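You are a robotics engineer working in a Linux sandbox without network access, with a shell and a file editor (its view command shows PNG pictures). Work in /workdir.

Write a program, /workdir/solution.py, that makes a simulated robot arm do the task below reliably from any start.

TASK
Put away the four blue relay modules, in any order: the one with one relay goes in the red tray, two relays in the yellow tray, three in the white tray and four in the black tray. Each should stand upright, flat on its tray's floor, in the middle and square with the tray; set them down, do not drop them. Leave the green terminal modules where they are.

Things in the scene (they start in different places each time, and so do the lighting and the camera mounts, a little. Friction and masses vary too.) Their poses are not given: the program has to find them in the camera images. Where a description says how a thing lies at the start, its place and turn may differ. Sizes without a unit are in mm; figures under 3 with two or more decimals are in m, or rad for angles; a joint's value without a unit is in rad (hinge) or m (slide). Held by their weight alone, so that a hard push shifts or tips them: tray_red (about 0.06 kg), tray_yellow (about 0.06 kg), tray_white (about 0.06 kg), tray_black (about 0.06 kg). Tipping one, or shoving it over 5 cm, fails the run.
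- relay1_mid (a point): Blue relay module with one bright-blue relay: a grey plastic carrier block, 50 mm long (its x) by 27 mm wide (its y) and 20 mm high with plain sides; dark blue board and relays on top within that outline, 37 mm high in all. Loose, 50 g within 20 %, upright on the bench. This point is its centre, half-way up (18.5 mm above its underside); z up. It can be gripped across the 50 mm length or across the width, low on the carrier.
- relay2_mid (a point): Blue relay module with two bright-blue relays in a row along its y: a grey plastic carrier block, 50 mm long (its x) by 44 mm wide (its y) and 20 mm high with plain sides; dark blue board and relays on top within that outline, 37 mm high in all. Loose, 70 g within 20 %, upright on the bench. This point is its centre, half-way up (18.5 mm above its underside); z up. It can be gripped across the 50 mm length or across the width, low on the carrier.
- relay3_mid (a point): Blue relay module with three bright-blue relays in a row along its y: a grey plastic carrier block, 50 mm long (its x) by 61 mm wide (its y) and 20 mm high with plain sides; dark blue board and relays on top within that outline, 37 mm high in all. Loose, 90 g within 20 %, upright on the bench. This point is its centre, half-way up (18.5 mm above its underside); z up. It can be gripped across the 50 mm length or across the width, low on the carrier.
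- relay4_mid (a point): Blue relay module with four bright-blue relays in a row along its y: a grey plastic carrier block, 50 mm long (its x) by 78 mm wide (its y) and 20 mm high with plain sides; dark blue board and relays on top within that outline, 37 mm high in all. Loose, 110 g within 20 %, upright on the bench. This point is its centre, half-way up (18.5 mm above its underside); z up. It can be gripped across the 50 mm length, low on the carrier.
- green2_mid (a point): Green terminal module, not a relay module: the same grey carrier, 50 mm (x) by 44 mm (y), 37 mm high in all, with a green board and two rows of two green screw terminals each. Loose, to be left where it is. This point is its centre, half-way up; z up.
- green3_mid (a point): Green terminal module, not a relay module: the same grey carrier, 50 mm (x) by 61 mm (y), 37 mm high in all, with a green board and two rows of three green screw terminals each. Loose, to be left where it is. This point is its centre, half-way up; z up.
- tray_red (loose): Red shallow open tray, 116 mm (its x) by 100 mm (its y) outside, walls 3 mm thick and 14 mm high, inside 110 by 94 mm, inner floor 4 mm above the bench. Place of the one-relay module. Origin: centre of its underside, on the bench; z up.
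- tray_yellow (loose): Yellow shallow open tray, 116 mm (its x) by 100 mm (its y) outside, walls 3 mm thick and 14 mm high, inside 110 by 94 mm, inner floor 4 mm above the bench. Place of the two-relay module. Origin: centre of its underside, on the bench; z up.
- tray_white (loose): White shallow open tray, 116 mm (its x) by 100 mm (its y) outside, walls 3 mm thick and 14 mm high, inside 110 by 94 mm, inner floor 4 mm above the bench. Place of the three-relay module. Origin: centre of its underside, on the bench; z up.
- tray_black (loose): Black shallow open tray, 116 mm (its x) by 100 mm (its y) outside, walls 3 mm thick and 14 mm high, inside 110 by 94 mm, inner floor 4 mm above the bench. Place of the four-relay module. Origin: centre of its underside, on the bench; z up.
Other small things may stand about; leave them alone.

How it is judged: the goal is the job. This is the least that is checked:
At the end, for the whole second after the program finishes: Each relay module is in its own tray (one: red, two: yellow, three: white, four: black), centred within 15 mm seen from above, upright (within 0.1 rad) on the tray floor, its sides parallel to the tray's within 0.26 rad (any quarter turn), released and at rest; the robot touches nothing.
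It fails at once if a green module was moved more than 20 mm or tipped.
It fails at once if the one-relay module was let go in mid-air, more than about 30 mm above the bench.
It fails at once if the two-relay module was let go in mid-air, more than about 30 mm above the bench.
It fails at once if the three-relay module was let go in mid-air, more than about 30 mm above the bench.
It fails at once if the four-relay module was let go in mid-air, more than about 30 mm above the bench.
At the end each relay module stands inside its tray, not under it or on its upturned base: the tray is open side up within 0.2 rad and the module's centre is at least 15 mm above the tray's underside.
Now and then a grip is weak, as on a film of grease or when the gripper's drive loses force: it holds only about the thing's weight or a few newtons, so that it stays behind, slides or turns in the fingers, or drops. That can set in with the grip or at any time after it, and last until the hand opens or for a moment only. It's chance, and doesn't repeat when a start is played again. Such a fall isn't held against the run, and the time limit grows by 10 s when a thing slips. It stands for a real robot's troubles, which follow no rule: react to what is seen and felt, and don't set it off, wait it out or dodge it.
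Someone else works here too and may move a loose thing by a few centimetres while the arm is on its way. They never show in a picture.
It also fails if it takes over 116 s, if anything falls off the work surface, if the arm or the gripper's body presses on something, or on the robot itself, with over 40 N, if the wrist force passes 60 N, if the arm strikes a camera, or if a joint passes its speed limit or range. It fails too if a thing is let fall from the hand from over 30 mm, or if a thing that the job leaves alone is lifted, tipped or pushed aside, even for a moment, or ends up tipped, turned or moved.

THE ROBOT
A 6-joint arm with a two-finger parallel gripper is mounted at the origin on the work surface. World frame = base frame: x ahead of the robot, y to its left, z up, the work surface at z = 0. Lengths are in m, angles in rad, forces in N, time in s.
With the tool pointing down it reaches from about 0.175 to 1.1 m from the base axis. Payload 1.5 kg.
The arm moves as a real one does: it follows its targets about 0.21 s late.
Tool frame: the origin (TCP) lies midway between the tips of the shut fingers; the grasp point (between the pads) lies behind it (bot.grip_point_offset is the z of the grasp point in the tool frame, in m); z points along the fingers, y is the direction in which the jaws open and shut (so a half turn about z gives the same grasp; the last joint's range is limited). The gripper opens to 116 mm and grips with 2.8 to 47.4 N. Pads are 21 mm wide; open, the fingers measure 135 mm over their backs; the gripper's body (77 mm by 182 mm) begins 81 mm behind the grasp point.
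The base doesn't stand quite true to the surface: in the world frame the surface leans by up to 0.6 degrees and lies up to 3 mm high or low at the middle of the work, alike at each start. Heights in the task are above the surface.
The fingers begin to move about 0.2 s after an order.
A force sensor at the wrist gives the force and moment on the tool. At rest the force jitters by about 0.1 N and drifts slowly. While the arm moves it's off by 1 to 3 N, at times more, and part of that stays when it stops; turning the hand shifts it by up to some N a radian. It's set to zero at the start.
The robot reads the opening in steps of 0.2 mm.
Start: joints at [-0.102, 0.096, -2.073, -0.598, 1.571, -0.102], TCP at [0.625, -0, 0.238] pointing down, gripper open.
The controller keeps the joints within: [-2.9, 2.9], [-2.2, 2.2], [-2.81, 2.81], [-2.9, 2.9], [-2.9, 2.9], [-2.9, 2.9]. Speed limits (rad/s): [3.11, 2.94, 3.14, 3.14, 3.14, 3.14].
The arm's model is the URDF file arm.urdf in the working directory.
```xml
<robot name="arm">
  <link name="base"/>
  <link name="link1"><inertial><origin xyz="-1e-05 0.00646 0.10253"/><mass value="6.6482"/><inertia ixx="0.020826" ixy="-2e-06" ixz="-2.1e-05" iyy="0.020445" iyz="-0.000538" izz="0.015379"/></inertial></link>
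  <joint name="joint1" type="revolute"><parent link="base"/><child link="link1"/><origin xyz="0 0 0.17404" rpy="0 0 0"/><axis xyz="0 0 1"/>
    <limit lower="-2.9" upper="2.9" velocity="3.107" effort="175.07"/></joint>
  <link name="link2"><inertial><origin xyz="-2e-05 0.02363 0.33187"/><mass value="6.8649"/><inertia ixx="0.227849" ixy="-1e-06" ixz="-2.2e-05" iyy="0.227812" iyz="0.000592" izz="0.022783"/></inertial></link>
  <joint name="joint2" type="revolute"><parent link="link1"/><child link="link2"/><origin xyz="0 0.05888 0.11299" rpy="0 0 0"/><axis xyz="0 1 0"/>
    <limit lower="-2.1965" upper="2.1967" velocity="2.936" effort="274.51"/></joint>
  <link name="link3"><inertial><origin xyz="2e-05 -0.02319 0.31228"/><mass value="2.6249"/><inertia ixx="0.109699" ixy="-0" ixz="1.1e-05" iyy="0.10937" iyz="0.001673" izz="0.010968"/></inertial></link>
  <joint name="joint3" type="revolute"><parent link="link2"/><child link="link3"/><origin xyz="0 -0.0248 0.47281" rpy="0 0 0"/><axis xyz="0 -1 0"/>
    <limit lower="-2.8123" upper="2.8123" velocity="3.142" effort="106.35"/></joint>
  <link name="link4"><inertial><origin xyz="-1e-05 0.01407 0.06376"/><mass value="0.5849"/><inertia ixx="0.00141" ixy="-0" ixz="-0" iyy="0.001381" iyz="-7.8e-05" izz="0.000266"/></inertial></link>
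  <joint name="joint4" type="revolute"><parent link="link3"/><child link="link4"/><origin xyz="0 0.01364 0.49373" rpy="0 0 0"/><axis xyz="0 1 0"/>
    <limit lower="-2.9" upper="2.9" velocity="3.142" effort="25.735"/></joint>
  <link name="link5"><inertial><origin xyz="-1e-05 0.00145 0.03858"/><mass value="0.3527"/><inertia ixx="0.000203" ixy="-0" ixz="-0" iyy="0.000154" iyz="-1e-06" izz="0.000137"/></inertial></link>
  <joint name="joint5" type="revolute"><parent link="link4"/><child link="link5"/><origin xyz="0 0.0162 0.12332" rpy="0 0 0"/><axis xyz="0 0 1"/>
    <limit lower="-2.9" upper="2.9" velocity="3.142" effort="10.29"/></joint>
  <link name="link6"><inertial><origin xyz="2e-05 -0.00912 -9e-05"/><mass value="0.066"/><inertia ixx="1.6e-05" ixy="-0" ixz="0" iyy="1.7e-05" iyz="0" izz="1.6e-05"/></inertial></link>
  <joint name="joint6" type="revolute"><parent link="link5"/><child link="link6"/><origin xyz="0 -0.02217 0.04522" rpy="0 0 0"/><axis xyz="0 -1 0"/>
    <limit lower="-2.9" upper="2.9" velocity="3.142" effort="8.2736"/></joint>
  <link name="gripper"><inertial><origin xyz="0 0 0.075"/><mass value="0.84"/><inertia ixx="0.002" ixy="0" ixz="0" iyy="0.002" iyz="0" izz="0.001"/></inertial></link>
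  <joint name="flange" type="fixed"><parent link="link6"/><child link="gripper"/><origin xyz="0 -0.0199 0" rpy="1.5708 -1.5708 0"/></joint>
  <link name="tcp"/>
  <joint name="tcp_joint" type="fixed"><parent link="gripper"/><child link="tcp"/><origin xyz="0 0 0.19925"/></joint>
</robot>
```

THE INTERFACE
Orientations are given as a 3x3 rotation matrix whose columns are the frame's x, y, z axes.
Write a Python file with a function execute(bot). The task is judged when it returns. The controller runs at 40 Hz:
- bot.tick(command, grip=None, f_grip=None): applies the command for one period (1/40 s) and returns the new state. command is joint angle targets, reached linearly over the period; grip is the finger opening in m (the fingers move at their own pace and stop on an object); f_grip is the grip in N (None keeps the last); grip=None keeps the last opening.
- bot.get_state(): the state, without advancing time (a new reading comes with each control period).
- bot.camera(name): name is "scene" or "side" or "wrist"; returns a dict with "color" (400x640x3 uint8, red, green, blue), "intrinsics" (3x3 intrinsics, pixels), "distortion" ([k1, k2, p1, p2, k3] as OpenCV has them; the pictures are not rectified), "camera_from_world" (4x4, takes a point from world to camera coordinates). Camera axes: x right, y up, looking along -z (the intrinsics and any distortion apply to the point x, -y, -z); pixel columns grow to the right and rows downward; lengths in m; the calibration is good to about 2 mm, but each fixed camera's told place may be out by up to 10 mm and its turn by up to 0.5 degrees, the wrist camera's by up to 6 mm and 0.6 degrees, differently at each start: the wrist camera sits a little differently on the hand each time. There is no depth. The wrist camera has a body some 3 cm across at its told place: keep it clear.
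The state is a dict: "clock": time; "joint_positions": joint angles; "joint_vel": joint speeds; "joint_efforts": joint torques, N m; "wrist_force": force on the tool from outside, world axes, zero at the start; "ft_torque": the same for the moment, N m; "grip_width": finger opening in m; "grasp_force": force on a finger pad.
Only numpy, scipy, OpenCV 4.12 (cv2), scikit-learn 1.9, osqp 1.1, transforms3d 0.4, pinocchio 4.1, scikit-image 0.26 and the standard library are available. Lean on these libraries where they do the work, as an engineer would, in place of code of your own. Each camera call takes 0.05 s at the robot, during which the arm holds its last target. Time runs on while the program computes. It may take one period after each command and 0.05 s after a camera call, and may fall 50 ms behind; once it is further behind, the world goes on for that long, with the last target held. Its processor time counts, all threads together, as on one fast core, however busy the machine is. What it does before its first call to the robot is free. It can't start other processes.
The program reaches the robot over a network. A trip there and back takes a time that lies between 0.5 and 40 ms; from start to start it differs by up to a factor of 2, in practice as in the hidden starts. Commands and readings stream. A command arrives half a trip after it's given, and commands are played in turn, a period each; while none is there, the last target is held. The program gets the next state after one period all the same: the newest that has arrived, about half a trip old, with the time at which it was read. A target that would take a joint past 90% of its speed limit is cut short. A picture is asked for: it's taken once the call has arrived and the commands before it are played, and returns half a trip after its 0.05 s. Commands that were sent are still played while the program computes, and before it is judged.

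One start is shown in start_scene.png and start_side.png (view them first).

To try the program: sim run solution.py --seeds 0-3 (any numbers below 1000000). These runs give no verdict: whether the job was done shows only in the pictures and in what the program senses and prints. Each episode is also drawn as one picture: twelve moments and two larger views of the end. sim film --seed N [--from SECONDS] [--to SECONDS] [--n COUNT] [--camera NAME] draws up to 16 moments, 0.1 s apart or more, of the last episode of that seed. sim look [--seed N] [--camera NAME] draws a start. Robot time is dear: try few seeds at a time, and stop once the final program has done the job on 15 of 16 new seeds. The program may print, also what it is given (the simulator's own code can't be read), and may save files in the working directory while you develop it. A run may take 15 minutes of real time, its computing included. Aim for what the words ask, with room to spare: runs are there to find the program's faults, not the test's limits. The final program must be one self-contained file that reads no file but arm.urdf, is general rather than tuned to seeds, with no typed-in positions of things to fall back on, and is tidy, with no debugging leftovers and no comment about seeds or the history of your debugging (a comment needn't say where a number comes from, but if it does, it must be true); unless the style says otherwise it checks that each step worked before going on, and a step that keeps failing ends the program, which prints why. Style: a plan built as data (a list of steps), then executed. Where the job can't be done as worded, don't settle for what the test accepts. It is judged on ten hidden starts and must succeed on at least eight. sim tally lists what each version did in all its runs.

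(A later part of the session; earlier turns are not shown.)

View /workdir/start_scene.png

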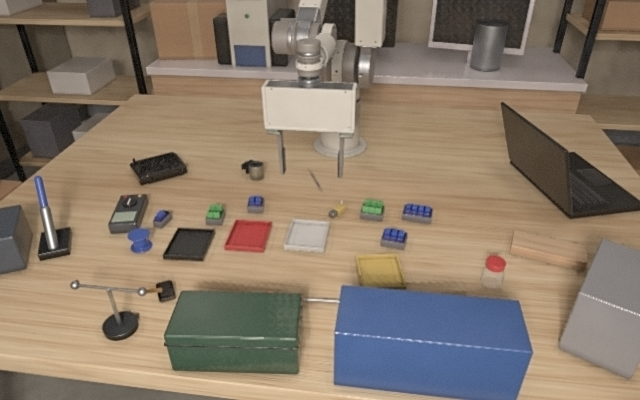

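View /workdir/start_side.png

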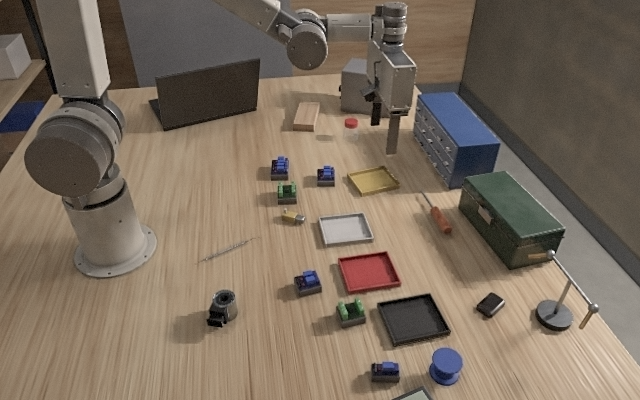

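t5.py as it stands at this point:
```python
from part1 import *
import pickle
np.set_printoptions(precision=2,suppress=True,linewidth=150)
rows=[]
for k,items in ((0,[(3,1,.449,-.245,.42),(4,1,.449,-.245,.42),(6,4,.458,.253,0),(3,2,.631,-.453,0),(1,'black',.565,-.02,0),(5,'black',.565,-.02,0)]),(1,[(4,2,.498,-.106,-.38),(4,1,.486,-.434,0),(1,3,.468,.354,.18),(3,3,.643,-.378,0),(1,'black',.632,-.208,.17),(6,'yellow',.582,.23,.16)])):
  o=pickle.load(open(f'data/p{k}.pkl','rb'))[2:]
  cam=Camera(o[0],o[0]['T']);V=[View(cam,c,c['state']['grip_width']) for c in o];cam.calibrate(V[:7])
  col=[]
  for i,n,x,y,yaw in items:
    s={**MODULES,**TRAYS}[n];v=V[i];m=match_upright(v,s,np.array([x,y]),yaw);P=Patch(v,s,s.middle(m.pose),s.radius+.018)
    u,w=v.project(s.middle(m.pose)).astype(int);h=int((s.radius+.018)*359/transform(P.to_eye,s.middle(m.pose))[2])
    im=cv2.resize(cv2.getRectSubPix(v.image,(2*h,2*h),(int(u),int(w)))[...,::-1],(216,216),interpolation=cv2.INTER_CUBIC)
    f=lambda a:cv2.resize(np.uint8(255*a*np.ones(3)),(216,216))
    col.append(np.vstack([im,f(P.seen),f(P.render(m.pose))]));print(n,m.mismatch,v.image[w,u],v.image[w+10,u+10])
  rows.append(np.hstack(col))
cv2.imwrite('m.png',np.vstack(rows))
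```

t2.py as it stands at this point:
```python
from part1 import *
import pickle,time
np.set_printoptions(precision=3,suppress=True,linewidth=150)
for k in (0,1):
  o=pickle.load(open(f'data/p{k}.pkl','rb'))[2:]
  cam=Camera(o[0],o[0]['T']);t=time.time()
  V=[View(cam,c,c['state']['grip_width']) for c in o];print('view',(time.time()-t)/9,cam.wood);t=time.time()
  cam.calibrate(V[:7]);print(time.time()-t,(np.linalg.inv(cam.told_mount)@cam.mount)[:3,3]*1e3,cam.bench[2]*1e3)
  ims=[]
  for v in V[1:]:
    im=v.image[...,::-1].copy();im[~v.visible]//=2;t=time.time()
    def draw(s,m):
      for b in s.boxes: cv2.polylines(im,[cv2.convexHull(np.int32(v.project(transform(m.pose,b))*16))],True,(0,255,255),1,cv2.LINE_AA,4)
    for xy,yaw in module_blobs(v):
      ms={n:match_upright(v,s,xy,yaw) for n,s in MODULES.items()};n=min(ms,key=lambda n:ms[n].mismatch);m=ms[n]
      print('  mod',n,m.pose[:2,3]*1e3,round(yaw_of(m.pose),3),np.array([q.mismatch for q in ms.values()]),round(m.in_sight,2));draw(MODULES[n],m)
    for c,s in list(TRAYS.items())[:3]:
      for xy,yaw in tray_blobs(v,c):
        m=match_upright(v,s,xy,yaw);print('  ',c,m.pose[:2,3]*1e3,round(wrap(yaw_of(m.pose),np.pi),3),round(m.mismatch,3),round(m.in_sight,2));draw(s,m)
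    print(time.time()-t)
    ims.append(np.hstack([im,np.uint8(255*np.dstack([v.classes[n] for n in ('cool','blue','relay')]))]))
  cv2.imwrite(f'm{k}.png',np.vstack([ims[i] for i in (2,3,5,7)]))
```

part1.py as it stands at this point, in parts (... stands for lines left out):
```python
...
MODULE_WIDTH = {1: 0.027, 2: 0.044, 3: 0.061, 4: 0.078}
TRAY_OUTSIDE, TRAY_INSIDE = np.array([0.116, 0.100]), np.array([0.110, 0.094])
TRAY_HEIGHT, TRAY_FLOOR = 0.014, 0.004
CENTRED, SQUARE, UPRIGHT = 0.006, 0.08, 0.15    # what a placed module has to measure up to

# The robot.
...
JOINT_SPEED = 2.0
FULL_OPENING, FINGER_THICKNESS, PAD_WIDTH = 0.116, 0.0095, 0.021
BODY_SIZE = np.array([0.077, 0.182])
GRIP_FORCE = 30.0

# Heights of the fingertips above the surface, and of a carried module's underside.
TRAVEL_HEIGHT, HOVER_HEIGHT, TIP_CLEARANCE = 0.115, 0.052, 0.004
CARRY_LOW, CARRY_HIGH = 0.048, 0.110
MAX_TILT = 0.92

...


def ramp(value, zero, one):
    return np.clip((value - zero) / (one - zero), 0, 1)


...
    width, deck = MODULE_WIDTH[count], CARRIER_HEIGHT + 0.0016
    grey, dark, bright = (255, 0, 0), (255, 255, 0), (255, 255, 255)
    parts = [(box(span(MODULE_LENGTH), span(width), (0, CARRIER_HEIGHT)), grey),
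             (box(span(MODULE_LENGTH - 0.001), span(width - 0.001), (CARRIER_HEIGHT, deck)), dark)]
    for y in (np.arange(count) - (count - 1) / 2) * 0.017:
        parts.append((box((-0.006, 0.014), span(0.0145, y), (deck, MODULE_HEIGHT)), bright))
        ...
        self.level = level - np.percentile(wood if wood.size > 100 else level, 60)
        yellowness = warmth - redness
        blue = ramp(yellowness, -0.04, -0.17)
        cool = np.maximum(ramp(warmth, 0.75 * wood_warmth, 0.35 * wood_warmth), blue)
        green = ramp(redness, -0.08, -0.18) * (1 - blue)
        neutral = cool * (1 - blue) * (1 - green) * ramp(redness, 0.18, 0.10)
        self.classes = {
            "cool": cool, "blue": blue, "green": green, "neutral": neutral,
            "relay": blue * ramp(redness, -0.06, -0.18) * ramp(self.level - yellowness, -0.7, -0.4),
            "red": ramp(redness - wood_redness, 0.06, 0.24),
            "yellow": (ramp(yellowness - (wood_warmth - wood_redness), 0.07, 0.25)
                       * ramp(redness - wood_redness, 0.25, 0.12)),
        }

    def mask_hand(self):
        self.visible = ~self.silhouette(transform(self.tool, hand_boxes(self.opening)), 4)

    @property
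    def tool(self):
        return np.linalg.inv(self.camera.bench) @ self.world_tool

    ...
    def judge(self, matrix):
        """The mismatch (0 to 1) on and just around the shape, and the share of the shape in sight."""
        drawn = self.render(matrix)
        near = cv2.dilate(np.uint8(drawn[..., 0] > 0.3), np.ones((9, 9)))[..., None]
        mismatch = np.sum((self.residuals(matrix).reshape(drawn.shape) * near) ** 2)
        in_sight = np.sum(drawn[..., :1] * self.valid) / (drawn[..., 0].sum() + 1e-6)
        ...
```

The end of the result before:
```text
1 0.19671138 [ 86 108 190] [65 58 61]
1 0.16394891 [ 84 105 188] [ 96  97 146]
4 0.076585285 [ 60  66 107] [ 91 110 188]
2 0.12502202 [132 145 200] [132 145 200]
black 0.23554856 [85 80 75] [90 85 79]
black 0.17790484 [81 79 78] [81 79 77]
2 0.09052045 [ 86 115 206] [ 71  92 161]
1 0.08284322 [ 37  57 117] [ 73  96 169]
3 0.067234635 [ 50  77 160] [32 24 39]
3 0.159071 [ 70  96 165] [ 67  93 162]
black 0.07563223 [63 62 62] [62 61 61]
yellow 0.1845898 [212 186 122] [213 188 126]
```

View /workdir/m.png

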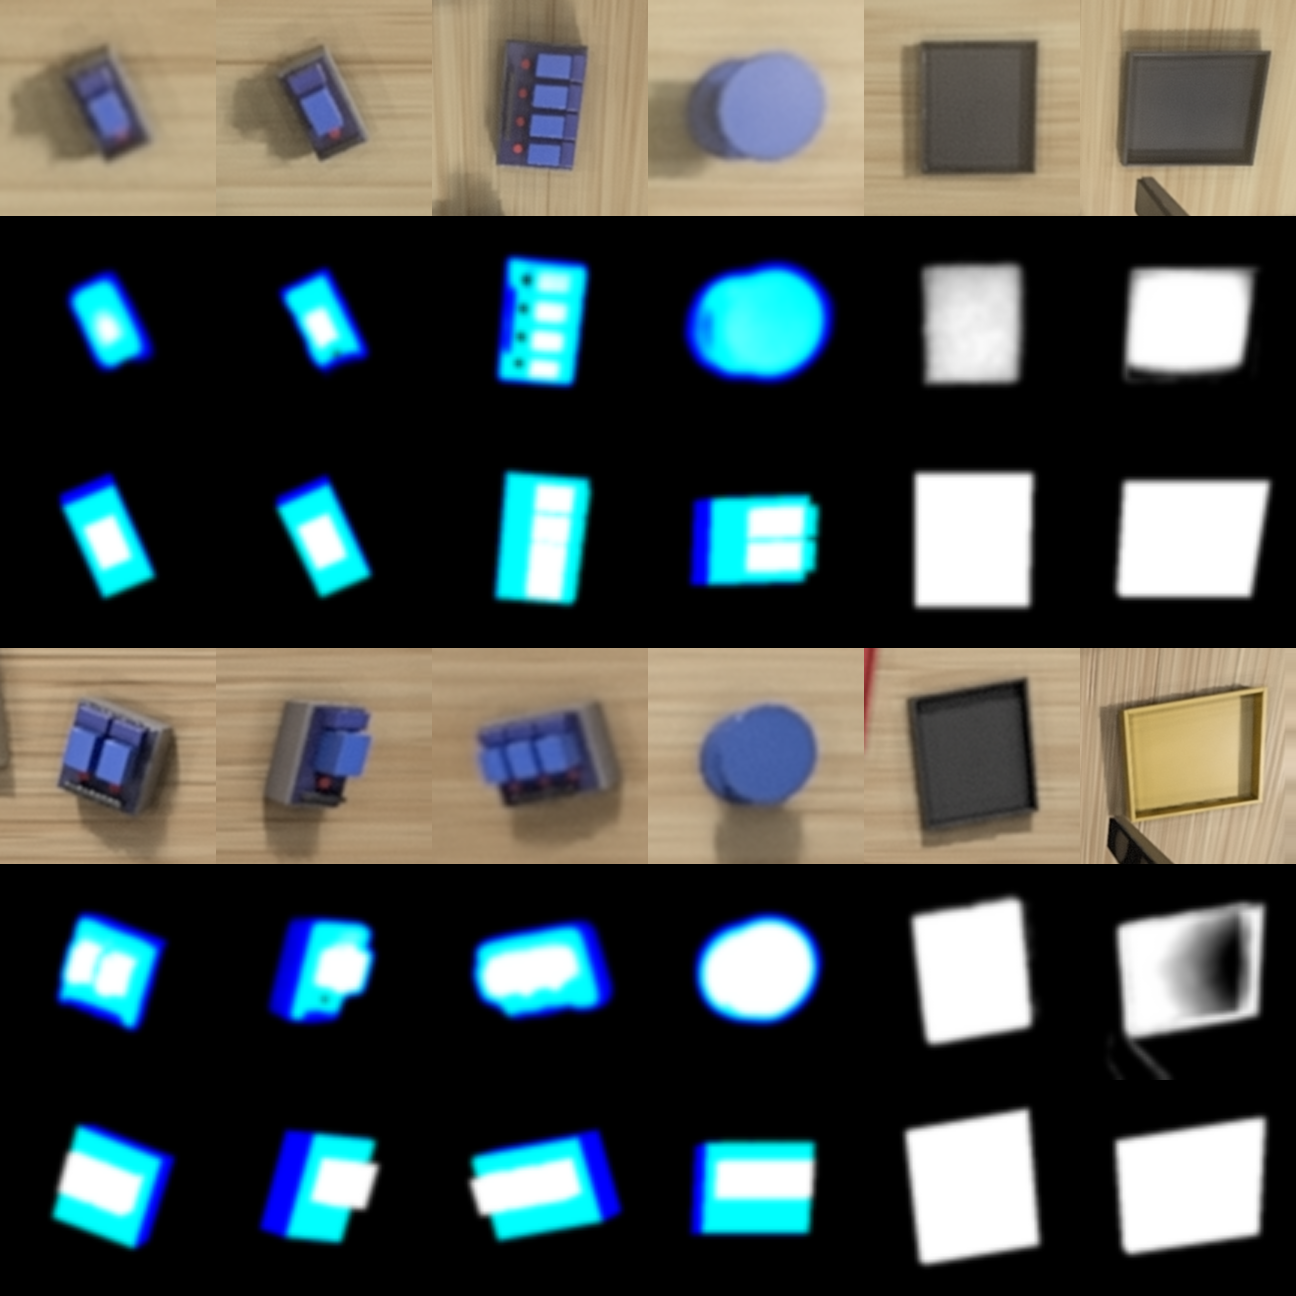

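```bash
cd /workdir; python - <<'E'
s=open('part1.py').read()
s=s.replace("cool = np.maximum(ramp(warmth, 0.75 * wood_warmth, 0.35 * wood_warmth), blue)","""darkness = ramp(self.level, -0.55, -1.3)
        cool = np.maximum(ramp(1 - warmth / wood_warmth + 0.7 * darkness, 0.25, 0.6), blue)""")
s=s.replace("neutral = cool * (1 - blue) * (1 - green) * ramp(redness, 0.18, 0.10)","neutral = cool * (1 - blue) * (1 - green) * ramp(redness - wood_redness, 0.15, 0.05)")
s=s.replace('''                       * ramp(redness - wood_redness, 0.25, 0.12)),
        }
''','''                       * ramp(redness - wood_redness, 0.25, 0.12)),
        }
        for name in ("red", "yellow"):      # glare can bleach a tray's floor inside its rim
            rim = np.uint8((self.classes[name] > 0.5) & self.visible)
            outlines = cv2.findContours(rim, cv2.RETR_EXTERNAL, cv2.CHAIN_APPROX_SIMPLE)[0]
            inside = cv2.erode(cv2.drawContours(rim, outlines, -1, 1, cv2.FILLED), np.ones((3, 3)))
            self.classes[name] = np.maximum(self.classes[name], inside)
''')
s=s.replace('''deck)), dark)]''','''deck)), dark),
             (box((-0.023, -0.020), span(0.008 + 0.010 * count), (deck, 0.028)), grey)]''')
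s=s.replace("np.ones((9, 9)))[..., None]","np.ones((17, 17)))[..., None]")
s=s.replace("return np.clip((value - zero) / (one - zero), 0, 1)","return np.clip((value - zero) / (one - zero), 0, 1)")
open('part1.py','w').write(s)
E
OMP_NUM_THREADS=1 python t5.py;  OMP_NUM_THREADS=1 python t2.py | grep -E "mod.* (1.0|0.9.?)$"
cat > part2.py <<'E'


def resting_turns():
    """Rotations that stand a box on each of its six faces, upright first."""
    return [np.eye(3)] + [turn(axis * angle) for axis, angle in (
        (X, np.pi / 2), (X, -np.pi / 2), (Y, np.pi / 2), (Y, -np.pi / 2), (X, np.pi))]


def match_fallen(views, shape, xy, floor, hidden):
    """Fit a module lying any way up near xy, in several views at once."""
    point = np.r_[xy, floor + 0.02]
    patches = [Patch(view, shape, point, shape.radius + 0.03, mask) for view, mask in zip(views, hidden)]
    best = []
    for face in resting_turns():
        starts = [shape.resting(turn(yaw * Z) @ face, xy, floor) for yaw in np.arange(12) * np.pi / 6]
        starts.sort(key=lambda start: misfit(patches, start))
        best += [refine(patches, start, rounds=5) for start in starts[:3]]
    best.sort(key=lambda match: misfit(patches, match.pose))
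    flat = refine(patches, best[0].pose)
    leaning = min((refine(patches, match.pose, FREE) for match in best[:4]),
                  key=lambda match: misfit(patches, match.pose))
    lean = np.arccos(min(1.0, np.abs(leaning.pose[2, :3]).max()))
    raised = shape.bottom(leaning.pose) - floor
    if (lean > 0.1 or raised > 0.008) and misfit(patches, leaning.pose) < 0.85 * misfit(patches, flat.pose):
        return leaning
    return flat


class ClutterMap:
    """A plan view of everything on the bench other than the relay modules and the trays."""
    ORIGIN, CELL, SHAPE = np.array([0.1, -0.7]), 0.002, (700, 450)

    def __init__(self):
        self.taken = np.ones(self.SHAPE, bool)
        self.green = np.zeros(self.SHAPE, bool)
        self.slant = np.full(self.SHAPE, np.inf, np.float32)
        self.y, self.x = (np.float32(np.indices(self.SHAPE).T * self.CELL + self.ORIGIN[::-1])).T

    def add(self, view, known, renew=0.0):
        """Take over the cells that this view sees more steeply than before, or steeper than `renew`."""
        cell_to_bench = np.array([[self.CELL, 0, self.ORIGIN[0]], [0, self.CELL, self.ORIGIN[1]], Z * 0, Z])
        homography = view.camera.K @ np.linalg.inv(view.eye)[:3] @ cell_to_bench
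        layers = np.uint8(np.dstack([view.visible, view.clutter & ~known, view.classes["green"] > 0.5]))
        visible, taken, green = cv2.split(cv2.warpPerspective(
            layers, homography, self.SHAPE[::-1], flags=cv2.INTER_NEAREST | cv2.WARP_INVERSE_MAP))
        x, y, z = np.float32(view.eye[:3, 3])
        slant = np.hypot(self.x - x, self.y - y) / z
        take = (visible > 0) & (slant < np.maximum(self.slant, renew))
        self.taken[take] = cv2.morphologyEx(taken, cv2.MORPH_OPEN, np.ones((2, 2)))[take]
        self.green[take], self.slant[take] = green[take], slant[take]

    def cells(self, points):
        return (points[..., :2] - self.ORIGIN) / self.CELL

    def clearance(self, boxes=(), clutter=True, greens=True):
        """A function giving the distance from points to the clutter and to these extra boxes."""
        taken = self.taken & clutter
        if not greens:
            taken &= cv2.dilate(np.uint8(self.green), np.ones((21, 21))) == 0
        free = np.uint8(~taken)
        for corners in boxes:
            fill_hull(free, self.cells(corners), 0)
        distance = cv2.distanceTransform(free, cv2.DIST_L2, 5) * self.CELL

        def lookup(points):
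            index = np.clip(np.rint(self.cells(points)).astype(int), 0, np.array(self.SHAPE[::-1]) - 1)
            return distance[index[..., 1], index[..., 0]]
        return lookup


# ------------------------------------------------------------------------------------ motion

class Arm:
    """Straight-line tool motion, the gripper and the wrist camera."""

    def __init__(self, bot):
        self.model = pin.buildModelFromUrdf("arm.urdf")
        self.data = self.model.createData()
        self.tcp = self.model.getFrameId("tcp")
        self.bot = bot
        self.state = bot.get_state()
        self.command = np.array(self.state["joint_positions"], float)
        self.camera = Camera(bot.camera("wrist"), self.forward(self.command))

    def forward(self, joints):
        pin.framesForwardKinematics(self.model, self.data, np.asarray(joints, float))
        return self.data.oMf[self.tcp].homogeneous.copy()

    def inverse(self, target, joints):
        target = self.camera.bench @ target
        for _ in range(40):
            now = self.forward(joints)
            error = np.concatenate([target[:3, 3] - now[:3, 3], pin.log3(target[:3, :3] @ now[:3, :3].T)])
            if np.abs(error).max() < 2e-5:
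                if np.all(np.abs(joints) < JOINT_RANGE):
                    return joints
                break
            jacobian = pin.computeFrameJacobian(self.model, self.data, joints, self.tcp,
                                                pin.LOCAL_WORLD_ALIGNED)
            step = np.linalg.solve(jacobian.T @ jacobian + 1e-6 * np.eye(6), jacobian.T @ error)
            joints = joints + step * min(1.0, 0.3 / np.abs(step).max())
        raise StepFailed(f"the arm cannot reach {np.round(target[:3, 3], 3)} with the hand turned so")

    @property
    def tool(self):
        """Where the tool is."""
        return np.linalg.inv(self.camera.bench) @ self.forward(self.state["joint_positions"])

    @property
    def aim(self):
        """Where the tool has been told to be."""
        return np.linalg.inv(self.camera.bench) @ self.forward(self.command)

    @property
    def opening(self):
        return self.state["grip_width"]

    @staticmethod
    def wrist_turn(tool):
        """The tool's yaw relative to the arm's bearing, which is about the last joint's angle."""
        return wrap(yaw_of(tool) - np.arctan2(tool[1, 3], tool[0, 3]))

    @classmethod
    def coordinates(cls, tool):
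        """Position, swing from straight down and yaw, such that blends stay in the wrist's range."""
        yaw = np.arctan2(tool[1, 3], tool[0, 3]) + cls.wrist_turn(tool)
        return np.r_[tool[:3, 3], pin.log3(turn(-yaw * Z) @ tool[:3, :3] @ DOWN)[:2], yaw]

    def tick(self, command=None, grip=None):
        if command is not None:
            self.command = command
        self.state = self.bot.tick(self.command, grip, GRIP_FORCE)

    def wait(self, seconds, until=lambda: False, grip=None):
        for _ in range(round(seconds / PERIOD)):
            self.tick(grip=grip)
            if until():
                return True
        return False

    def settle(self, within=0.0015):
        self.wait(1.0, lambda: np.linalg.norm(self.tool[:3, 3] - self.aim[:3, 3]) < within
                  and np.abs(self.state["joint_vel"]).max() < 0.03)

    def move(self, goal, speed=0.35, bow=np.zeros(3), grip=None, interrupt=lambda: False):
        """Move smoothly to a pose, bowed out by `bow` half-way; False if cut short by `interrupt`."""
        start, end = self.coordinates(self.aim), self.coordinates(goal)
        knots = np.linspace(0, 1, 41)
        path = [self.command]
        for u in knots[1:]:
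            c = start + u * (end - start)
            waypoint = pose(c[:3] + 4 * u * (1 - u) * bow, turn(c[5] * Z) @ turn((c[3], c[4], 0)) @ DOWN)
            path.append(self.inverse(waypoint, path[-1]))
        path = np.array(path)
        length = np.linalg.norm(end[:3] - start[:3]) + np.linalg.norm(bow)
        sweep = np.abs(np.diff(path, axis=0)).max() * 40
        duration = max(0.25 + length / speed, 2.0 * length ** 0.5, 1.875 * sweep / JOINT_SPEED)
        ticks = int(np.ceil(duration / PERIOD))
        for t in np.arange(1, ticks + 1) / ticks:
            u = t ** 3 * (10 - 15 * t + 6 * t * t)
            before = self.command
            self.tick(np.array([np.interp(u, knots, joint) for joint in path.T]), grip)
            if interrupt():
                velocity = self.command - before
                for share in np.linspace(0.85, 0.0, 1 + min(7, int(np.abs(velocity).max() / 0.004))):
                    self.tick(self.command + share * velocity)
                return False
        return True

    def force_guard(self, limit):
        """A test for an upward push on the tool, relative to the reading now."""
        rest = self.state["wrist_force"][2]
        return lambda: self.state["wrist_force"][2] - rest > limit

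    def yield_to_contact(self):
        """Drop the part of the command that the lagging arm has not carried out yet."""
        self.tick(self.inverse(at_height(self.aim, self.tool[2, 3]), self.command))

    def descend(self, goal, speed):
        """Move down to a pose; False if something is in the way."""
        pushed = self.force_guard(6.0)
        if self.move(goal, speed, interrupt=pushed) and not self.wait(0.25, pushed):
            return True
        self.yield_to_contact()
        return False

    def touch_down(self, lowest, speed=0.012):
        """Creep down until the tool or its load is supported; False if `lowest` is reached first."""
        touching, start = self.force_guard(1.8), self.aim
        for z in np.arange(start[2, 3], lowest, -speed * PERIOD):
            self.tick(self.inverse(at_height(start, z), self.command))
            if touching():
                break
        else:
            if not self.wait(0.3, touching):
                return False
        self.yield_to_contact()
        return True

    def rise(self, height, grip=None):
        if self.aim[2, 3] < height - 0.002:
            self.move(at_height(self.aim, height), grip=grip)

    def open(self, opening):
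        if not self.wait(2.5, lambda: abs(self.opening - opening) < 0.0015, opening):
            raise StepFailed("the fingers did not reach their opening")

    def close(self):
        """Shut the fingers and wait until they stand still."""
        self.wait(0.3, grip=0.0)
        for _ in range(25):
            before = self.opening
            self.wait(0.1)
            if abs(self.opening - before) < 0.0003 and (self.state["grasp_force"] > 0 or before < 0.004):
                break

    def look(self, within=0.0015):
        self.settle(within)
        return View(self.camera, self.bot.camera("wrist"), self.opening)


# ---------------------------------------------------------------------------------- the job

@dataclass
class Grasp:
    in_hand: np.ndarray     # the module's pose in the tool frame
    width: float
    opening: float


def grid(xs, ys, zs):
    return np.array(list(itertools.product(xs, ys, zs)))


def finger_points(closed, opening):
    """Points on the lower part of both fingers, in the tool frame, over their stroke."""
    ys = np.linspace((closed + opening) / 4, opening / 2 + FINGER_THICKNESS, 4)
    return grid(np.linspace(*span(PAD_WIDTH), 5), np.r_[ys, -ys], (0, -0.025))


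BODY_POINTS = grid(np.linspace(*span(BODY_SIZE[0]), 4), np.linspace(*span(BODY_SIZE[1]), 9), (-0.0925,))


def tray_walls(tray):
    (ox, oy), (ix, iy), z = TRAY_OUTSIDE / 2, TRAY_INSIDE / 2, (0, TRAY_HEIGHT)
    return [transform(tray, wall) for side in (-1, 1) for wall in (
        box((side * ix, side * ox), (-oy, oy), z), box((-ox, ox), (side * iy, side * oy), z))]


def cluster(sightings, radius):
    """Group (position, ...) tuples that lie together."""
    groups = []
    for sighting in sightings:
        for group in groups:
            if np.linalg.norm(group[0][0] - sighting[0]) < radius:
                group.append(sighting)
                break
        else:
            groups.append([sighting])
    return groups


class Job:
    """What is known about the bench, and the steps that work on it. Modules go by relay count."""

    def __init__(self, bot):
        self.arm = Arm(bot)
        self.map = ClutterMap()
        self.survey_views = []
        self.modules, self.trays = {}, {}
        self.placed, self.fallen = set(), set()
        self.held = None
        self.grasp = None
        self.deadline = TIME_LIMIT

    # Finding things.

    def identify_modules(self):
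        sightings = []
        for view in self.survey_views:
            for xy, yaw in module_blobs(view):
                matches = [match_upright(view, shape, xy, yaw) for shape in MODULES.values()]
                best = min(matches, key=lambda match: match.mismatch)
                if best.in_sight > 0.95:
                    sightings.append((best.pose[:2, 3], matches))
        groups = cluster(sightings, 0.02)
        costs = np.array([np.mean([[match.mismatch for match in matches] for _, matches in group], axis=0)
                          for group in groups]).reshape(-1, len(MODULES))
        self.modules = {}
        for row, column in zip(*linear_sum_assignment(costs)):
            if costs[row, column] < MODULE_MISMATCH and costs[row, column] < costs[row].min() + 0.02:
                self.modules[column + 1] = min((matches[column] for _, matches in groups[row]),
                                               key=lambda match: match.mismatch).pose

    def identify_trays(self):
        self.trays = {}
        for colours in (["red"], ["yellow"], ["black", "white"]):
            shape, sightings = TRAYS[colours[0]], []
            for view in self.survey_views:
                for xy, yaw in tray_blobs(view, colours[0]):
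                    match = match_upright(view, shape, xy, yaw)
                    if match.in_sight > 0.85 and match.mismatch < TRAY_MISMATCH:
                        level = np.median(view.level[view.silhouette(transform(match.pose, shape.boxes))])
                        sightings.append((match.pose[:2, 3], match, level))
            best = [min(group, key=lambda s: s[1].mismatch) for group in cluster(sightings, 0.05)]
            for colour in colours:
                fitting = [match for _, match, level in best if len(colours) == 1
                           or (level > -0.25) == (colour == "white")]
                if fitting:
                    self.trays[colour] = min(fitting, key=lambda match: match.mismatch).pose

    def outline(self, view, modules=(), trays=(), margin=3):
        boxes = [corners for n in modules for corners in transform(self.modules[n], MODULES[n].boxes)]
        return view.silhouette(boxes + [transform(self.trays[c], TRAYS[c].boxes[0]) for c in trays], margin)

    def update_map(self, view, renew=0.6):
        self.map.add(view, self.outline(view, self.modules, self.trays, 4), renew)

    def others(self, count):
        return [n for n in self.modules if n != count]

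    def floor_at(self, xy):
        inside = (np.all(np.abs(transform(np.linalg.inv(tray), np.r_[xy, 0])[:2]) < TRAY_INSIDE / 2)
                  for tray in self.trays.values())
        return TRAY_FLOOR if any(inside) else 0.0

    def centre_of(self, count):
        return MODULES[count].middle(self.modules[count])[:2]

    def track_module(self, count, view, reach=0.09):
        """Find an upright module again within reach of its last place; False if it isn't there."""
        shape, last = MODULES[count], self.centre_of(count)
        hidden = self.outline(view, self.others(count), margin=0)
        for xy, yaw in sorted(module_blobs(view, hidden), key=lambda blob: np.linalg.norm(blob[0] - last)):
            if np.linalg.norm(xy - last) > reach:
                break
            floor = self.floor_at(xy)
            matches = {n: match_upright(view, MODULES[n], xy, yaw, floor, hidden) for n in MODULES
                       if abs(n - count) <= 1}
            match = matches[count]
            if (match.in_sight > 0.6 and match.mismatch < MODULE_MISMATCH
                    and match.mismatch < min(other.mismatch for other in matches.values()) + 0.01):
                self.modules[count] = shape.resting(match.pose[:3, :3], match.pose[:2, 3], floor)
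                return True
        return False

    def follow_module(self, count, view):
        """Correct a module's pose by a closer view; False if it has left its place."""
        shape, last = MODULES[count], self.modules[count]
        patch = Patch(view, shape, shape.middle(last), shape.radius + 0.018,
                      self.outline(view, self.others(count), margin=0))
        match = refine([patch], last)
        self.modules[count] = match.pose
        return match.mismatch < MODULE_MISMATCH and np.linalg.norm(match.pose[:2, 3] - last[:2, 3]) < 0.006

    def track_tray(self, colour, view):
        """Find a tray again near its last place; False if it isn't there."""
        shape, last = TRAYS[colour], self.trays[colour]
        alike = [c for c in self.trays if c != colour and TRAY_CLASS[c] == TRAY_CLASS[colour]]
        hidden = self.outline(view, self.modules, alike)
        for reach in (0.05, 0.018):
            match = refine([Patch(view, shape, shape.middle(last), shape.radius + reach, hidden)], last, rounds=20)
            last = match.pose
        if match.mismatch > TRAY_MISMATCH or match.in_sight < 0.25:
            return False
        self.trays[colour] = match.pose
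        return True

    def view_from_above(self, xy, height, yaw):
        """Look with the camera, rather than the fingers, straight above xy."""
        tool = tool_pose(*xy, height, yaw)
        tool = shifted(tool, -(tool[:3, :3] @ self.arm.camera.mount[:3, 3]) * (1, 1, 0))
        self.arm.move(tool, grip=FULL_OPENING)
        return self.arm.look(0.003)

    def search_module(self, count):
        """Find a module that has fallen or gone from its place, whichever way up it is."""
        shape, last = MODULES[count], self.centre_of(count)
        yaw = np.arctan2(last[1], last[0])
        view = self.view_from_above(last + 0.03 * np.array([np.cos(yaw), np.sin(yaw)]), 0.22, yaw)
        for colour, tray in self.trays.items():
            if np.linalg.norm(tray[:2, 3] - last) < 0.15:
                self.track_tray(colour, view)
        hidden = self.outline(view, [n for n in self.others(count)], margin=2)
        spots = sorted((xy for xy, _ in module_blobs(view, hidden)), key=lambda xy: np.linalg.norm(xy - last))
        sideways = np.array([-np.sin(yaw), np.cos(yaw)])
        for xy in spots[:2]:
            views = [self.view_from_above(xy + side * 0.075 * sideways, TRAVEL_HEIGHT, yaw) for side in (-1, 1)]
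            masks = [self.outline(view, self.others(count), margin=0) for view in views]
            match = match_fallen(views, shape, xy, self.floor_at(xy), masks)
            if match.mismatch < MODULE_MISMATCH:
                self.modules[count] = match.pose
                for view in views:
                    self.update_map(view)
                return
        raise StepFailed(f"module {count} is not to be seen near {np.round(last, 2)}")

    # Choosing poses.

    def standing_boxes(self, count):
        return [transform(self.modules[n], MODULES[n].corners) for n in self.others(count)]

    def grasp_options(self, count):
        """(tool pose, width, cost) of the grips on two opposite sides of the carrier."""
        module = self.modules[count]
        rotation, floor = module[:3, :3], self.floor_at(self.centre_of(count))
        for axis, width, cost in ((0, MODULE_LENGTH, 0.0), (1, MODULE_WIDTH[count], 0.002 if count < 4 else 0.01)):
            for sign in (-1, 1):
                jaws = sign * rotation[:, axis]
                if abs(jaws[2]) > 0.6:
                    continue
                # A module on its side is taken half-way between straight down and along its own z.
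                up = np.cross(jaws, np.cross(Z, jaws))
                up /= np.linalg.norm(up)
                roll = np.arctan2(np.cross(up, rotation[:, 2]) @ jaws, up @ rotation[:, 2])
                tilt = roll if abs(roll) < 0.35 else np.sign(roll) * min(abs(roll) / 2, np.pi / 4)
                approach = -turn(tilt * jaws) @ up
                hand = np.c_[np.cross(jaws, approach), jaws, approach]
                corner = PAD_WIDTH / 2 * max(abs(np.sin(roll - tilt)), abs(np.sin(tilt)) * (abs(roll) > 2.3))
                slack = max(0.0, (MODULE_WIDTH[count], MODULE_LENGTH)[axis] / 2 - 0.018)
                for slide in {0.0, -min(slack, 0.008), min(slack, 0.008)}:
                    along = slide * np.eye(3)[1 - axis]
                    tool = pose(transform(module, along + (TIP_CLEARANCE + corner) * Z), hand)
                    lowest = transform(tool, finger_points(width, width + 0.018))[:, 2].min()
                    tool = shifted(tool, approach / approach[2] * max(0.0, floor + TIP_CLEARANCE - lowest))
                    yield tool, width, cost + 0.4 * abs(slide) + 0.02 * abs(jaws[2])

    def plan_grasp(self, count):
        """Choose the grip with the most room for the fingers; return the tool pose."""
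        modules = self.standing_boxes(count)
        walls = [wall for tray in self.trays.values() for wall in tray_walls(tray)]
        finger_room, body_room = self.map.clearance(modules + walls), self.map.clearance(modules, greens=False)
        choices = []
        for tool, width, cost in self.grasp_options(count):
            if abs(Arm.wrist_turn(tool)) > WRIST_TURN:
                continue
            body = transform(tool, BODY_POINTS)
            if np.any((body[:, 2] < 0.065) & (body_room(body) < 0.005)):
                cost += 0.02
            cost += 0.0004 * abs(Arm.wrist_turn(tool) - Arm.wrist_turn(self.arm.aim))
            for gap in (0.009, 0.005, 0.003):
                room = finger_room(transform(tool, finger_points(width, width + 2 * gap))).min()
                if room > 0.001:
                    score = min(room, 0.010) + min(room, gap) - cost
                    choices.append((score, tool, width, width + 2 * gap))
        if not choices:
            raise StepFailed(f"there is no room for the fingers beside module {count}")
        _, tool, width, opening = max(choices, key=lambda choice: choice[0])
        self.grasp = Grasp(np.linalg.inv(tool) @ self.modules[count], width, opening)
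        return tool

    def grasp_pose(self, count):
        return self.modules[count] @ np.linalg.inv(self.grasp.in_hand)

    def plan_placement(self, count):
        """The tool pose that stands the held module in the middle of its tray.

        A module held too askew for that is put on its side there, to be picked up again.
        """
        shape, tray = MODULES[count], self.trays[TRAY_OF[count]]
        body_room = self.map.clearance(self.standing_boxes(count), greens=False)
        fingers = finger_points(self.grasp.width, self.grasp.width + 2 * RELEASE_GAP)
        for faces in (resting_turns()[:1], resting_turns()[1:5]):
            choices = []
            for face, quarter in itertools.product(faces, range(4)):
                module = shape.resting(tray[:3, :3] @ turn(quarter * np.pi / 2 * Z) @ face, tray[:2, 3], TRAY_FLOOR)
                tool = module @ np.linalg.inv(self.grasp.in_hand)
                if tilt_of(tool[:3, :3] @ DOWN) > MAX_TILT or abs(Arm.wrist_turn(tool)) > WRIST_TURN:
                    continue
                points = np.vstack([transform(module, shape.corners), transform(tool, fingers)])
                room = np.min(TRAY_INSIDE / 2 - np.abs(transform(np.linalg.inv(tray), points)[:, :2]))
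                body = transform(tool, BODY_POINTS)
                crowding = np.mean((body_room(body) < 0.01) * np.where(body[:, 2] < 0.065, 10, 1))
                turning = abs(Arm.wrist_turn(tool) - Arm.wrist_turn(self.arm.aim))
                choices.append((min(room, 0.010) - 0.02 * crowding - 0.0015 * turning, tool))
            if choices:
                return max(choices, key=lambda choice: choice[0])[1]
        raise StepFailed(f"module {count} cannot be put down the way it is held")

    def plan_route(self, count, goal):
        """(height of the load, bow) of a route that stays low and passes over few things."""
        start, end = Arm.coordinates(self.arm.aim), Arm.coordinates(goal)
        u = np.linspace(0, 1, 30)[:, None]
        line = start + u * (end - start)
        half = (MODULE_LENGTH + MODULE_WIDTH[count] - self.grasp.width) / 2
        load = grid(np.linspace(-half, half, 5), np.linspace(*span(self.grasp.width + 0.02), 5), (0,))
        swept = np.array([transform(tool_pose(*c[:3], c[5]), load) for c in line])
        tall_room = self.map.clearance(greens=False)
        trays = [transform(tray, TRAYS[c].corners) for c, tray in self.trays.items() if c != TRAY_OF[count]]
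        any_room, tray_room = self.map.clearance(self.standing_boxes(count)), self.map.clearance(trays, False)
        across = np.cross(Z, end[:3] - start[:3])
        routes = []
        for share in np.linspace(-0.4, 0.4, 17):
            points = swept + (4 * u * (1 - u) * share * across)[:, None]
            blocked = tall_room(points).min() < min(0.010, tall_room(swept[[0, -1]]).min())
            cost = blocked + 3 * np.mean(any_room(points) < 0.01) + np.mean(tray_room(points) < 0.005) + share ** 2
            routes.append((cost, CARRY_HIGH if blocked else CARRY_LOW, share * across))
        return min(routes, key=lambda route: route[0])[1:]

    # The load.

    def load_at(self, count, tool, height):
        """The tool pose raised or lowered so that the held module's underside is at a height."""
        return shifted(tool, (height - MODULES[count].bottom(tool @ self.grasp.in_hand)) * Z)

    def grip_changed(self):
        return abs(self.arm.opening - self.grasp.width) > 0.003

    def lose(self, count, reason):
        self.held = None
        self.fallen.add(count)
        self.deadline = TIME_LIMIT + SLIP_ALLOWANCE
        raise StepFailed(reason, ("find", count))

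    def check_load(self, count):
        """See and feel whether the module is still in the hand, and how; return the view."""
        shape, view = MODULES[count], self.arm.look()
        self.modules[count] = expected = view.tool @ self.grasp.in_hand
        if self.arm.opening < EMPTY:
            self.lose(count, f"module {count} slipped out of the fingers")
        patch = Patch(view, shape, shape.middle(expected), shape.radius + 0.025)
        match = refine([patch], expected, IN_JAWS, view.tool[:3, :3])
        if self.grip_changed() or match.mismatch > MODULE_MISMATCH / 2:
            middle = shape.middle(expected)
            for angle in (-1.5, -1.0, -0.5, 0.5, 1.0, 1.5):
                start = pose(middle, turn(angle * view.tool[:3, 1])) @ pose(-middle) @ expected
                other = refine([patch], start, IN_JAWS, view.tool[:3, :3])
                if misfit([patch], other.pose) < 0.8 * misfit([patch], match.pose):
                    match = other
        if misfit([patch], match.pose) < 0.6 * misfit([patch], expected):
            print(f"module {count} has shifted in the fingers")
            self.modules[count] = match.pose
            self.grasp.in_hand = np.linalg.inv(view.tool) @ match.pose
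        self.grasp.width = self.arm.opening
        return view

    def lower_load(self, count, tool, floor):
        """Lower the held module until it is felt to stand, and let go of it there."""
        near = self.load_at(count, tool, floor + 0.006)
        near = shifted(near, max(0.0, floor + 0.008 - near[2, 3]) * Z)
        if self.arm.descend(near, 0.07) and not self.arm.touch_down(floor - 0.004):
            raise StepFailed(f"nothing was felt under module {count}")
        self.modules[count] = self.arm.tool @ self.grasp.in_hand
        if self.arm.opening < EMPTY:
            self.lose(count, f"module {count} slipped out while it was being lowered")
        if MODULES[count].bottom(self.modules[count]) > 0.024:
            self.arm.move(shifted(self.arm.aim, 0.03 * Z))
            raise StepFailed(f"module {count} met something well above the floor", ("carry", count))
        self.arm.open(self.arm.opening + 2 * RELEASE_GAP)
        self.held = None

    def stand_back(self):
        """Leave the hand empty and clear of everything."""
        if self.held and self.arm.opening > EMPTY:
            self.lower_load(self.held, self.arm.aim, self.floor_at(self.arm.aim[:2, 3]))
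        self.arm.rise(TRAVEL_HEIGHT)

    def placement_fault(self, count, view, allowance=0.0):
        """What this view shows to be wrong with a module's placement, if anything."""
        colour = TRAY_OF[count]
        if not self.track_module(count, view):
            self.fallen.add(count)
            return f"module {count} is not standing in the {colour} tray"
        if not self.track_tray(colour, view):
            return f"the {colour} tray is not to be seen around module {count}"
        relative = np.linalg.inv(self.trays[colour]) @ self.modules[count]
        offset, skew = np.linalg.norm(relative[:2, 3]), abs(wrap(yaw_of(relative), np.pi / 2))
        summary = f"module {count} is {offset * 1000:.1f} mm and {skew:.3f} rad off in the {colour} tray"
        if offset > CENTRED + allowance or skew > SQUARE:
            return summary
        print(summary)
        return None

    # The steps of the plan.

    def survey(self):
        first = not self.survey_views
        views = [self.arm.look()]
        for x, y, z, yaw, tilt in SURVEY if first else WIDER_SURVEY:
            self.arm.move(tool_pose(x, y, z, yaw, tilt), 0.45, grip=0.0)
            views.append(self.arm.look())
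        self.survey_views += views
        self.arm.camera.calibrate(self.survey_views)
        self.identify_modules()
        self.identify_trays()
        missing = ([f"module {n}" for n in MODULES if n not in self.modules]
                   + [f"the {colour} tray" for colour in TRAYS if colour not in self.trays])
        if missing:
            raise StepFailed("could not find " + ", ".join(missing))
        for view in self.survey_views:
            self.update_map(view, renew=0.0)

    def find(self, count):
        self.stand_back()
        if count not in self.fallen:
            self.arm.move(at_height(self.plan_grasp(count), TRAVEL_HEIGHT), grip=FULL_OPENING)
            view = self.arm.look(0.003)
            if self.track_module(count, view):
                self.update_map(view)
                return
            self.fallen.add(count)
        self.search_module(count)
        self.fallen.discard(count)

    def reach(self, count):
        tool = self.plan_grasp(count)
        hover = at_height(tool, HOVER_HEIGHT + max(0.0, transform(self.modules[count], MODULES[count].corners)[:, 2].max() - MODULE_HEIGHT))
        if np.abs(Arm.coordinates(at_height(tool, self.arm.aim[2, 3])) - Arm.coordinates(self.arm.aim)).max() > 0.04:
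            self.arm.move(at_height(tool, max(TRAVEL_HEIGHT, hover[2, 3])), grip=self.grasp.opening)
        self.arm.move(hover, grip=self.grasp.opening)
        self.arm.open(self.grasp.opening)
        if not self.follow_module(count, self.arm.look()):
            raise StepFailed(f"module {count} has been moved")
        if not self.arm.descend(self.grasp_pose(count), 0.07):
            raise StepFailed(f"the fingers met something on the way down to module {count}")

    def grip(self, count):
        view = self.arm.look()
        if not self.follow_module(count, view):
            raise StepFailed(f"module {count} is not between the fingers")
        self.arm.close()
        if self.grip_changed():
            felt = self.arm.opening
            self.arm.open(self.grasp.opening)
            self.fallen.add(count)
            raise StepFailed(f"module {count} felt {felt * 1000:.0f} mm wide, not {self.grasp.width * 1000:.0f}")
        self.held = count
        self.grasp.width = self.arm.opening
        # The jaws have centred the module and squared it to themselves.
        self.grasp.in_hand[0, 3] = (np.linalg.inv(view.tool) @ self.modules[count])[0, 3]

    def lift(self, count):
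        self.arm.move(self.load_at(count, self.arm.aim, CARRY_LOW), 0.15, interrupt=self.grip_changed)
        if self.grip_changed():
            self.arm.wait(0.3)
            if self.arm.opening > EMPTY:
                self.check_load(count)
                self.lower_load(count, self.arm.aim, self.floor_at(self.centre_of(count)))
            self.lose(count, f"module {count} slipped as it was lifted")

    def carry(self, count):
        self.check_load(count)
        goal = self.plan_placement(count)
        height, bow = self.plan_route(count, goal)
        moves = [(self.load_at(count, self.arm.aim, height), np.zeros(3)),
                 (self.load_at(count, goal, height), bow), (self.load_at(count, goal, CARRY_LOW), np.zeros(3))]
        for target, bend in moves:
            if np.abs(target - self.arm.aim).max() > 0.004:
                self.carry_to(count, target, bend)

    def carry_to(self, count, target, bow=np.zeros(3)):
        if not self.arm.move(target, 0.25, bow, interrupt=self.grip_changed):
            raise StepFailed(f"the grip on module {count} gave way", ("carry", count))

    def set_down(self, count):
        colour = TRAY_OF[count]
        for _ in range(4):
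            view = self.check_load(count)
            if not self.track_tray(colour, view):
                self.carry_to(count, shifted(self.arm.aim, 0.06 * Z))
                continue
            tool = self.plan_placement(count)
            above = self.load_at(count, tool, CARRY_LOW)
            if np.abs(above - self.arm.aim)[:3, 3].max() < 0.008 and np.abs(above - self.arm.aim).max() < 0.1:
                self.lower_load(count, tool, TRAY_FLOOR)
                return
            self.carry_to(count, above)
        raise StepFailed(f"could not line module {count} up with the {colour} tray")

    def check(self, count):
        self.arm.rise(TRAVEL_HEIGHT)
        tray = self.trays[TRAY_OF[count]]
        view = self.view_from_above(tray[:2, 3], TRAVEL_HEIGHT, yaw_of(self.arm.aim))
        fault = self.placement_fault(count, view)
        if fault:
            self.placed.discard(count)
            raise StepFailed(fault, ("find", count))
        self.placed.add(count)

    def inspect(self):
        """Look over all the trays once more, and closely at any that seems wrong."""
        places = np.array([tray[:2, 3] for tray in self.trays.values()])
        view = self.view_from_above((places.min(0) + places.max(0)) / 2, 0.36, 0.0)
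        for count in MODULES:
            if self.placement_fault(count, view, allowance=0.002):
                self.fallen.discard(count)
                self.check(count)


# --------------------------------------------------------------------------------- the plan

@dataclass(frozen=True)
class Step:
    name: str
    action: Callable
    count: int = 0          # the module that the step works on, if any
    retry_from: str = ""    # the step to go back to when this one fails (by default, itself)


def build_plan():
    plan = [Step("survey", Job.survey)]
    for count in TRAY_OF:
        plan += [Step("find", Job.find, count),
                 Step("reach", Job.reach, count, "find"),
                 Step("grip", Job.grip, count, "find"),
                 Step("lift", Job.lift, count, "find"),
                 Step("carry", Job.carry, count),
                 Step("set down", Job.set_down, count, "carry"),
                 Step("check", Job.check, count, "find")]
    return plan + [Step("inspect", Job.inspect)]


def execute(bot):
    plan = build_plan()
    position = {(step.name, step.count): i for i, step in enumerate(plan)}
    failures = [0] * len(plan)
    job = Job(bot)
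    i = 0
    while i < len(plan):
        step = plan[i]
        try:
            if step.count not in job.placed:
                step.action(job, *([step.count] if step.count else []))
            i += 1
        except StepFailed as failure:
            print(f"{job.arm.state['clock']:.1f} s, {step.name}: {failure}")
            failures[i] += 1
            if failures[i] >= MAX_FAILURES:
                print(f"Giving up: step '{step.name}' failed {failures[i]} times.")
                job.stand_back()
                return
            i = position[failure.resume or (step.retry_from or step.name, step.count)]
    print(f"All four modules are in their trays after {job.arm.state['clock']:.1f} s.")
E
python - <<'E'
s=open('/workdir/part1.py').read()
s=s.replace("CENTRED, SQUARE, UPRIGHT = 0.006, 0.08, 0.15 ","TIME_LIMIT, SLIP_ALLOWANCE, MAX_FAILURES = 116.0, 10.0, 4\nMODULE_MISMATCH, TRAY_MISMATCH = 0.25, 0.25     # the poorest model fits that count as found\nCENTRED, SQUARE = 0.006, 0.08 ")
s=s.replace("GRIP_FORCE = 30.0","GRIP_FORCE, RELEASE_GAP = 30.0, 0.004\nEMPTY = 0.008           # fingers closer than this hold nothing\nWRIST_TURN = 2.5        # the most the hand is turned from the arm's bearing")
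s=s.replace("0.048, 0.110","0.048, 0.085")
open('/workdir/part1.py','w').write(s)
E
cat > devtail.py <<'E'

# ---- development wrapper
import pickle, glob, time, os
np.set_printoptions(precision=3,suppress=True,linewidth=170)
LOG=dict(shots=[],ticks=[],marks=[])
class Rec:
    def __init__(s,b): s.b=b;s.st=None
    def get_state(s): s.st=s.b.get_state();return s.st
    def tick(s,c,g=None,f=None):
        s.st=s.b.tick(c,g,f);LOG['ticks'].append((np.array(c),g,s.st));return s.st
    def camera(s,n):
        c=s.b.camera(n);c['state']=s.st;LOG['shots'].append(c);return c
_judge=Patch.judge
JOB=[]
def _wrap(name,after=None):
    f=getattr(Job,name)
    def g(self,*a,**k):
        JOB[:]=[self];t=time.process_time()
        try: r=f(self,*a,**k)
        finally: LOG['marks'].append((name,a[0] if a and isinstance(a[0],(int,str)) else None,self.arm.state['clock'],len(LOG['shots']),time.process_time()-t,{n:p.copy() for n,p in self.modules.items()},{n:p.copy() for n,p in self.trays.items()},self.grasp and self.grasp.in_hand.copy()))
        if after: after(self,r,*a)
        return r
    setattr(Job,name,g)
def _sv(j,r):
    c=j.arm.camera;d=np.linalg.inv(c.told_mount)@c.mount
    print('t=%.1f mount'%j.arm.state['clock'],d[:3,3]*1e3,pin.log3(d[:3,:3])*1e3,'bench z(.55,0) %.1f'%(transform(c.bench,np.array([.55,0,0]))[2]*1e3),c.bench[2,:2]*1e3)
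def _ll(j,r,n,tool,floor): print('  touch: module bottom %.1f mm over floor'%((MODULES[n].bottom(j.modules[n])-floor)*1e3),'world tcp',j.arm.forward(j.arm.state['joint_positions'])[:3,3]*1e3)
def _sm(j,r,n): print('  search',n,j.modules[n][:3,3],'z axis',j.modules[n][:3,2])
_wrap('survey',_sv);_wrap('lower_load',_ll);_wrap('search_module',_sm)
for n in 'find reach grip lift carry set_down check inspect track_module follow_module track_tray check_load plan_grasp plan_placement plan_route'.split(): _wrap(n)
_execute=execute
def execute(bot):
    try: _execute(Rec(bot))
    finally:
        j=JOB[0];c=j.arm.camera
        LOG.update(mount=c.mount,bench=c.bench,taken=j.map.taken,green=j.map.green)
        name='data/r%03d_%d.pkl'%(len(glob.glob('data/r*.pkl')),int(LOG['shots'][0]['color'].sum())%1000);pickle.dump(LOG,open(name,'wb'));print(name)
E
cat part1.py part2.py > solution.py; cat solution.py devtail.py > dev.py
```

```text
1 0.16169119 [ 86 108 190] [65 58 61]
1 0.12578969 [ 86 108 191] [ 99 101 158]
4 0.057397746 [ 58  64 104] [ 94 113 191]
2 0.15711471 [132 145 201] [133 146 201]
black 0.07207965 [83 78 72] [84 80 74]
black 0.03538582 [79 77 76] [85 83 81]
2 0.05618742 [ 85 113 204] [ 66  85 152]
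1 0.0537751 [ 37  57 117] [ 73  96 169]
3 0.04730841 [ 50  77 160] [32 24 39]
3 0.17325115 [ 70  96 165] [ 67  93 162]
black 0.025264325 [63 62 62] [62 61 61]
yellow 0.008205925 [212 186 122] [213 188 126]
  mod 2 [392.557 347.394] 0.07 [0.191 0.055 0.247 0.401] 1.0
  mod 4 [457.809 253.953] -0.066 [0.771 0.334 0.117 0.037] 1.0
  mod 3 [421.12  134.106] 0.302 [0.307 0.153 0.122 0.289] 1.0
  mod 4 [457.406 253.646] -0.081 [0.722 0.342 0.116 0.047] 1.0
  mod 3 [422.114 134.737] 0.301 [0.461 0.148 0.028 0.179] 1.0
  mod 1 [ 448.259 -245.209] 0.422 [0.159 0.461 0.605 0.687] 1.0
  mod 3 [ 631.936 -454.651] -3.123 [0.406 0.157 0.141 0.282] 1.0
  mod 1 [ 447.573 -245.237] 0.448 [0.125 0.45  0.6   0.681] 1.0
  mod 4 [456.799 252.968] -0.088 [0.693 0.327 0.133 0.057] 1.0
  mod 3 [468.571 354.874] 0.191 [0.44  0.13  0.048 0.214] 1.0
  mod 2 [ 497.921 -106.573] -0.359 [0.226 0.036 0.267 0.424] 1.0
  mod 3 [ 643.165 -377.442] -0.045 [0.745 0.368 0.184 0.197] 1.0
  mod 2 [ 497.9   -105.304] -0.344 [0.157 0.06  0.26  0.406] 1.0
  mod 4 [ 439.166 -234.918] 0.141 [0.85  0.386 0.114 0.026] 1.0
  mod 1 [ 499.313 -456.19 ] -0.037 [0.081 0.383 0.483 0.477] 0.99
  mod 2 [ 497.854 -107.029] -0.376 [0.224 0.038 0.229 0.228] 1.0
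  mod 3 [ 643.233 -378.347] 0.023 [0.785 0.29  0.173 0.287] 1.0
  mod 4 [ 438.801 -234.958] 0.142 [0.829 0.386 0.125 0.022] 1.0
  mod 1 [ 486.29  -433.948] -0.081 [0.054 0.33  0.465 0.442] 1.0
  mod 2 [ 497.822 -106.772] -0.385 [0.188 0.056 0.296 0.447] 1.0
```

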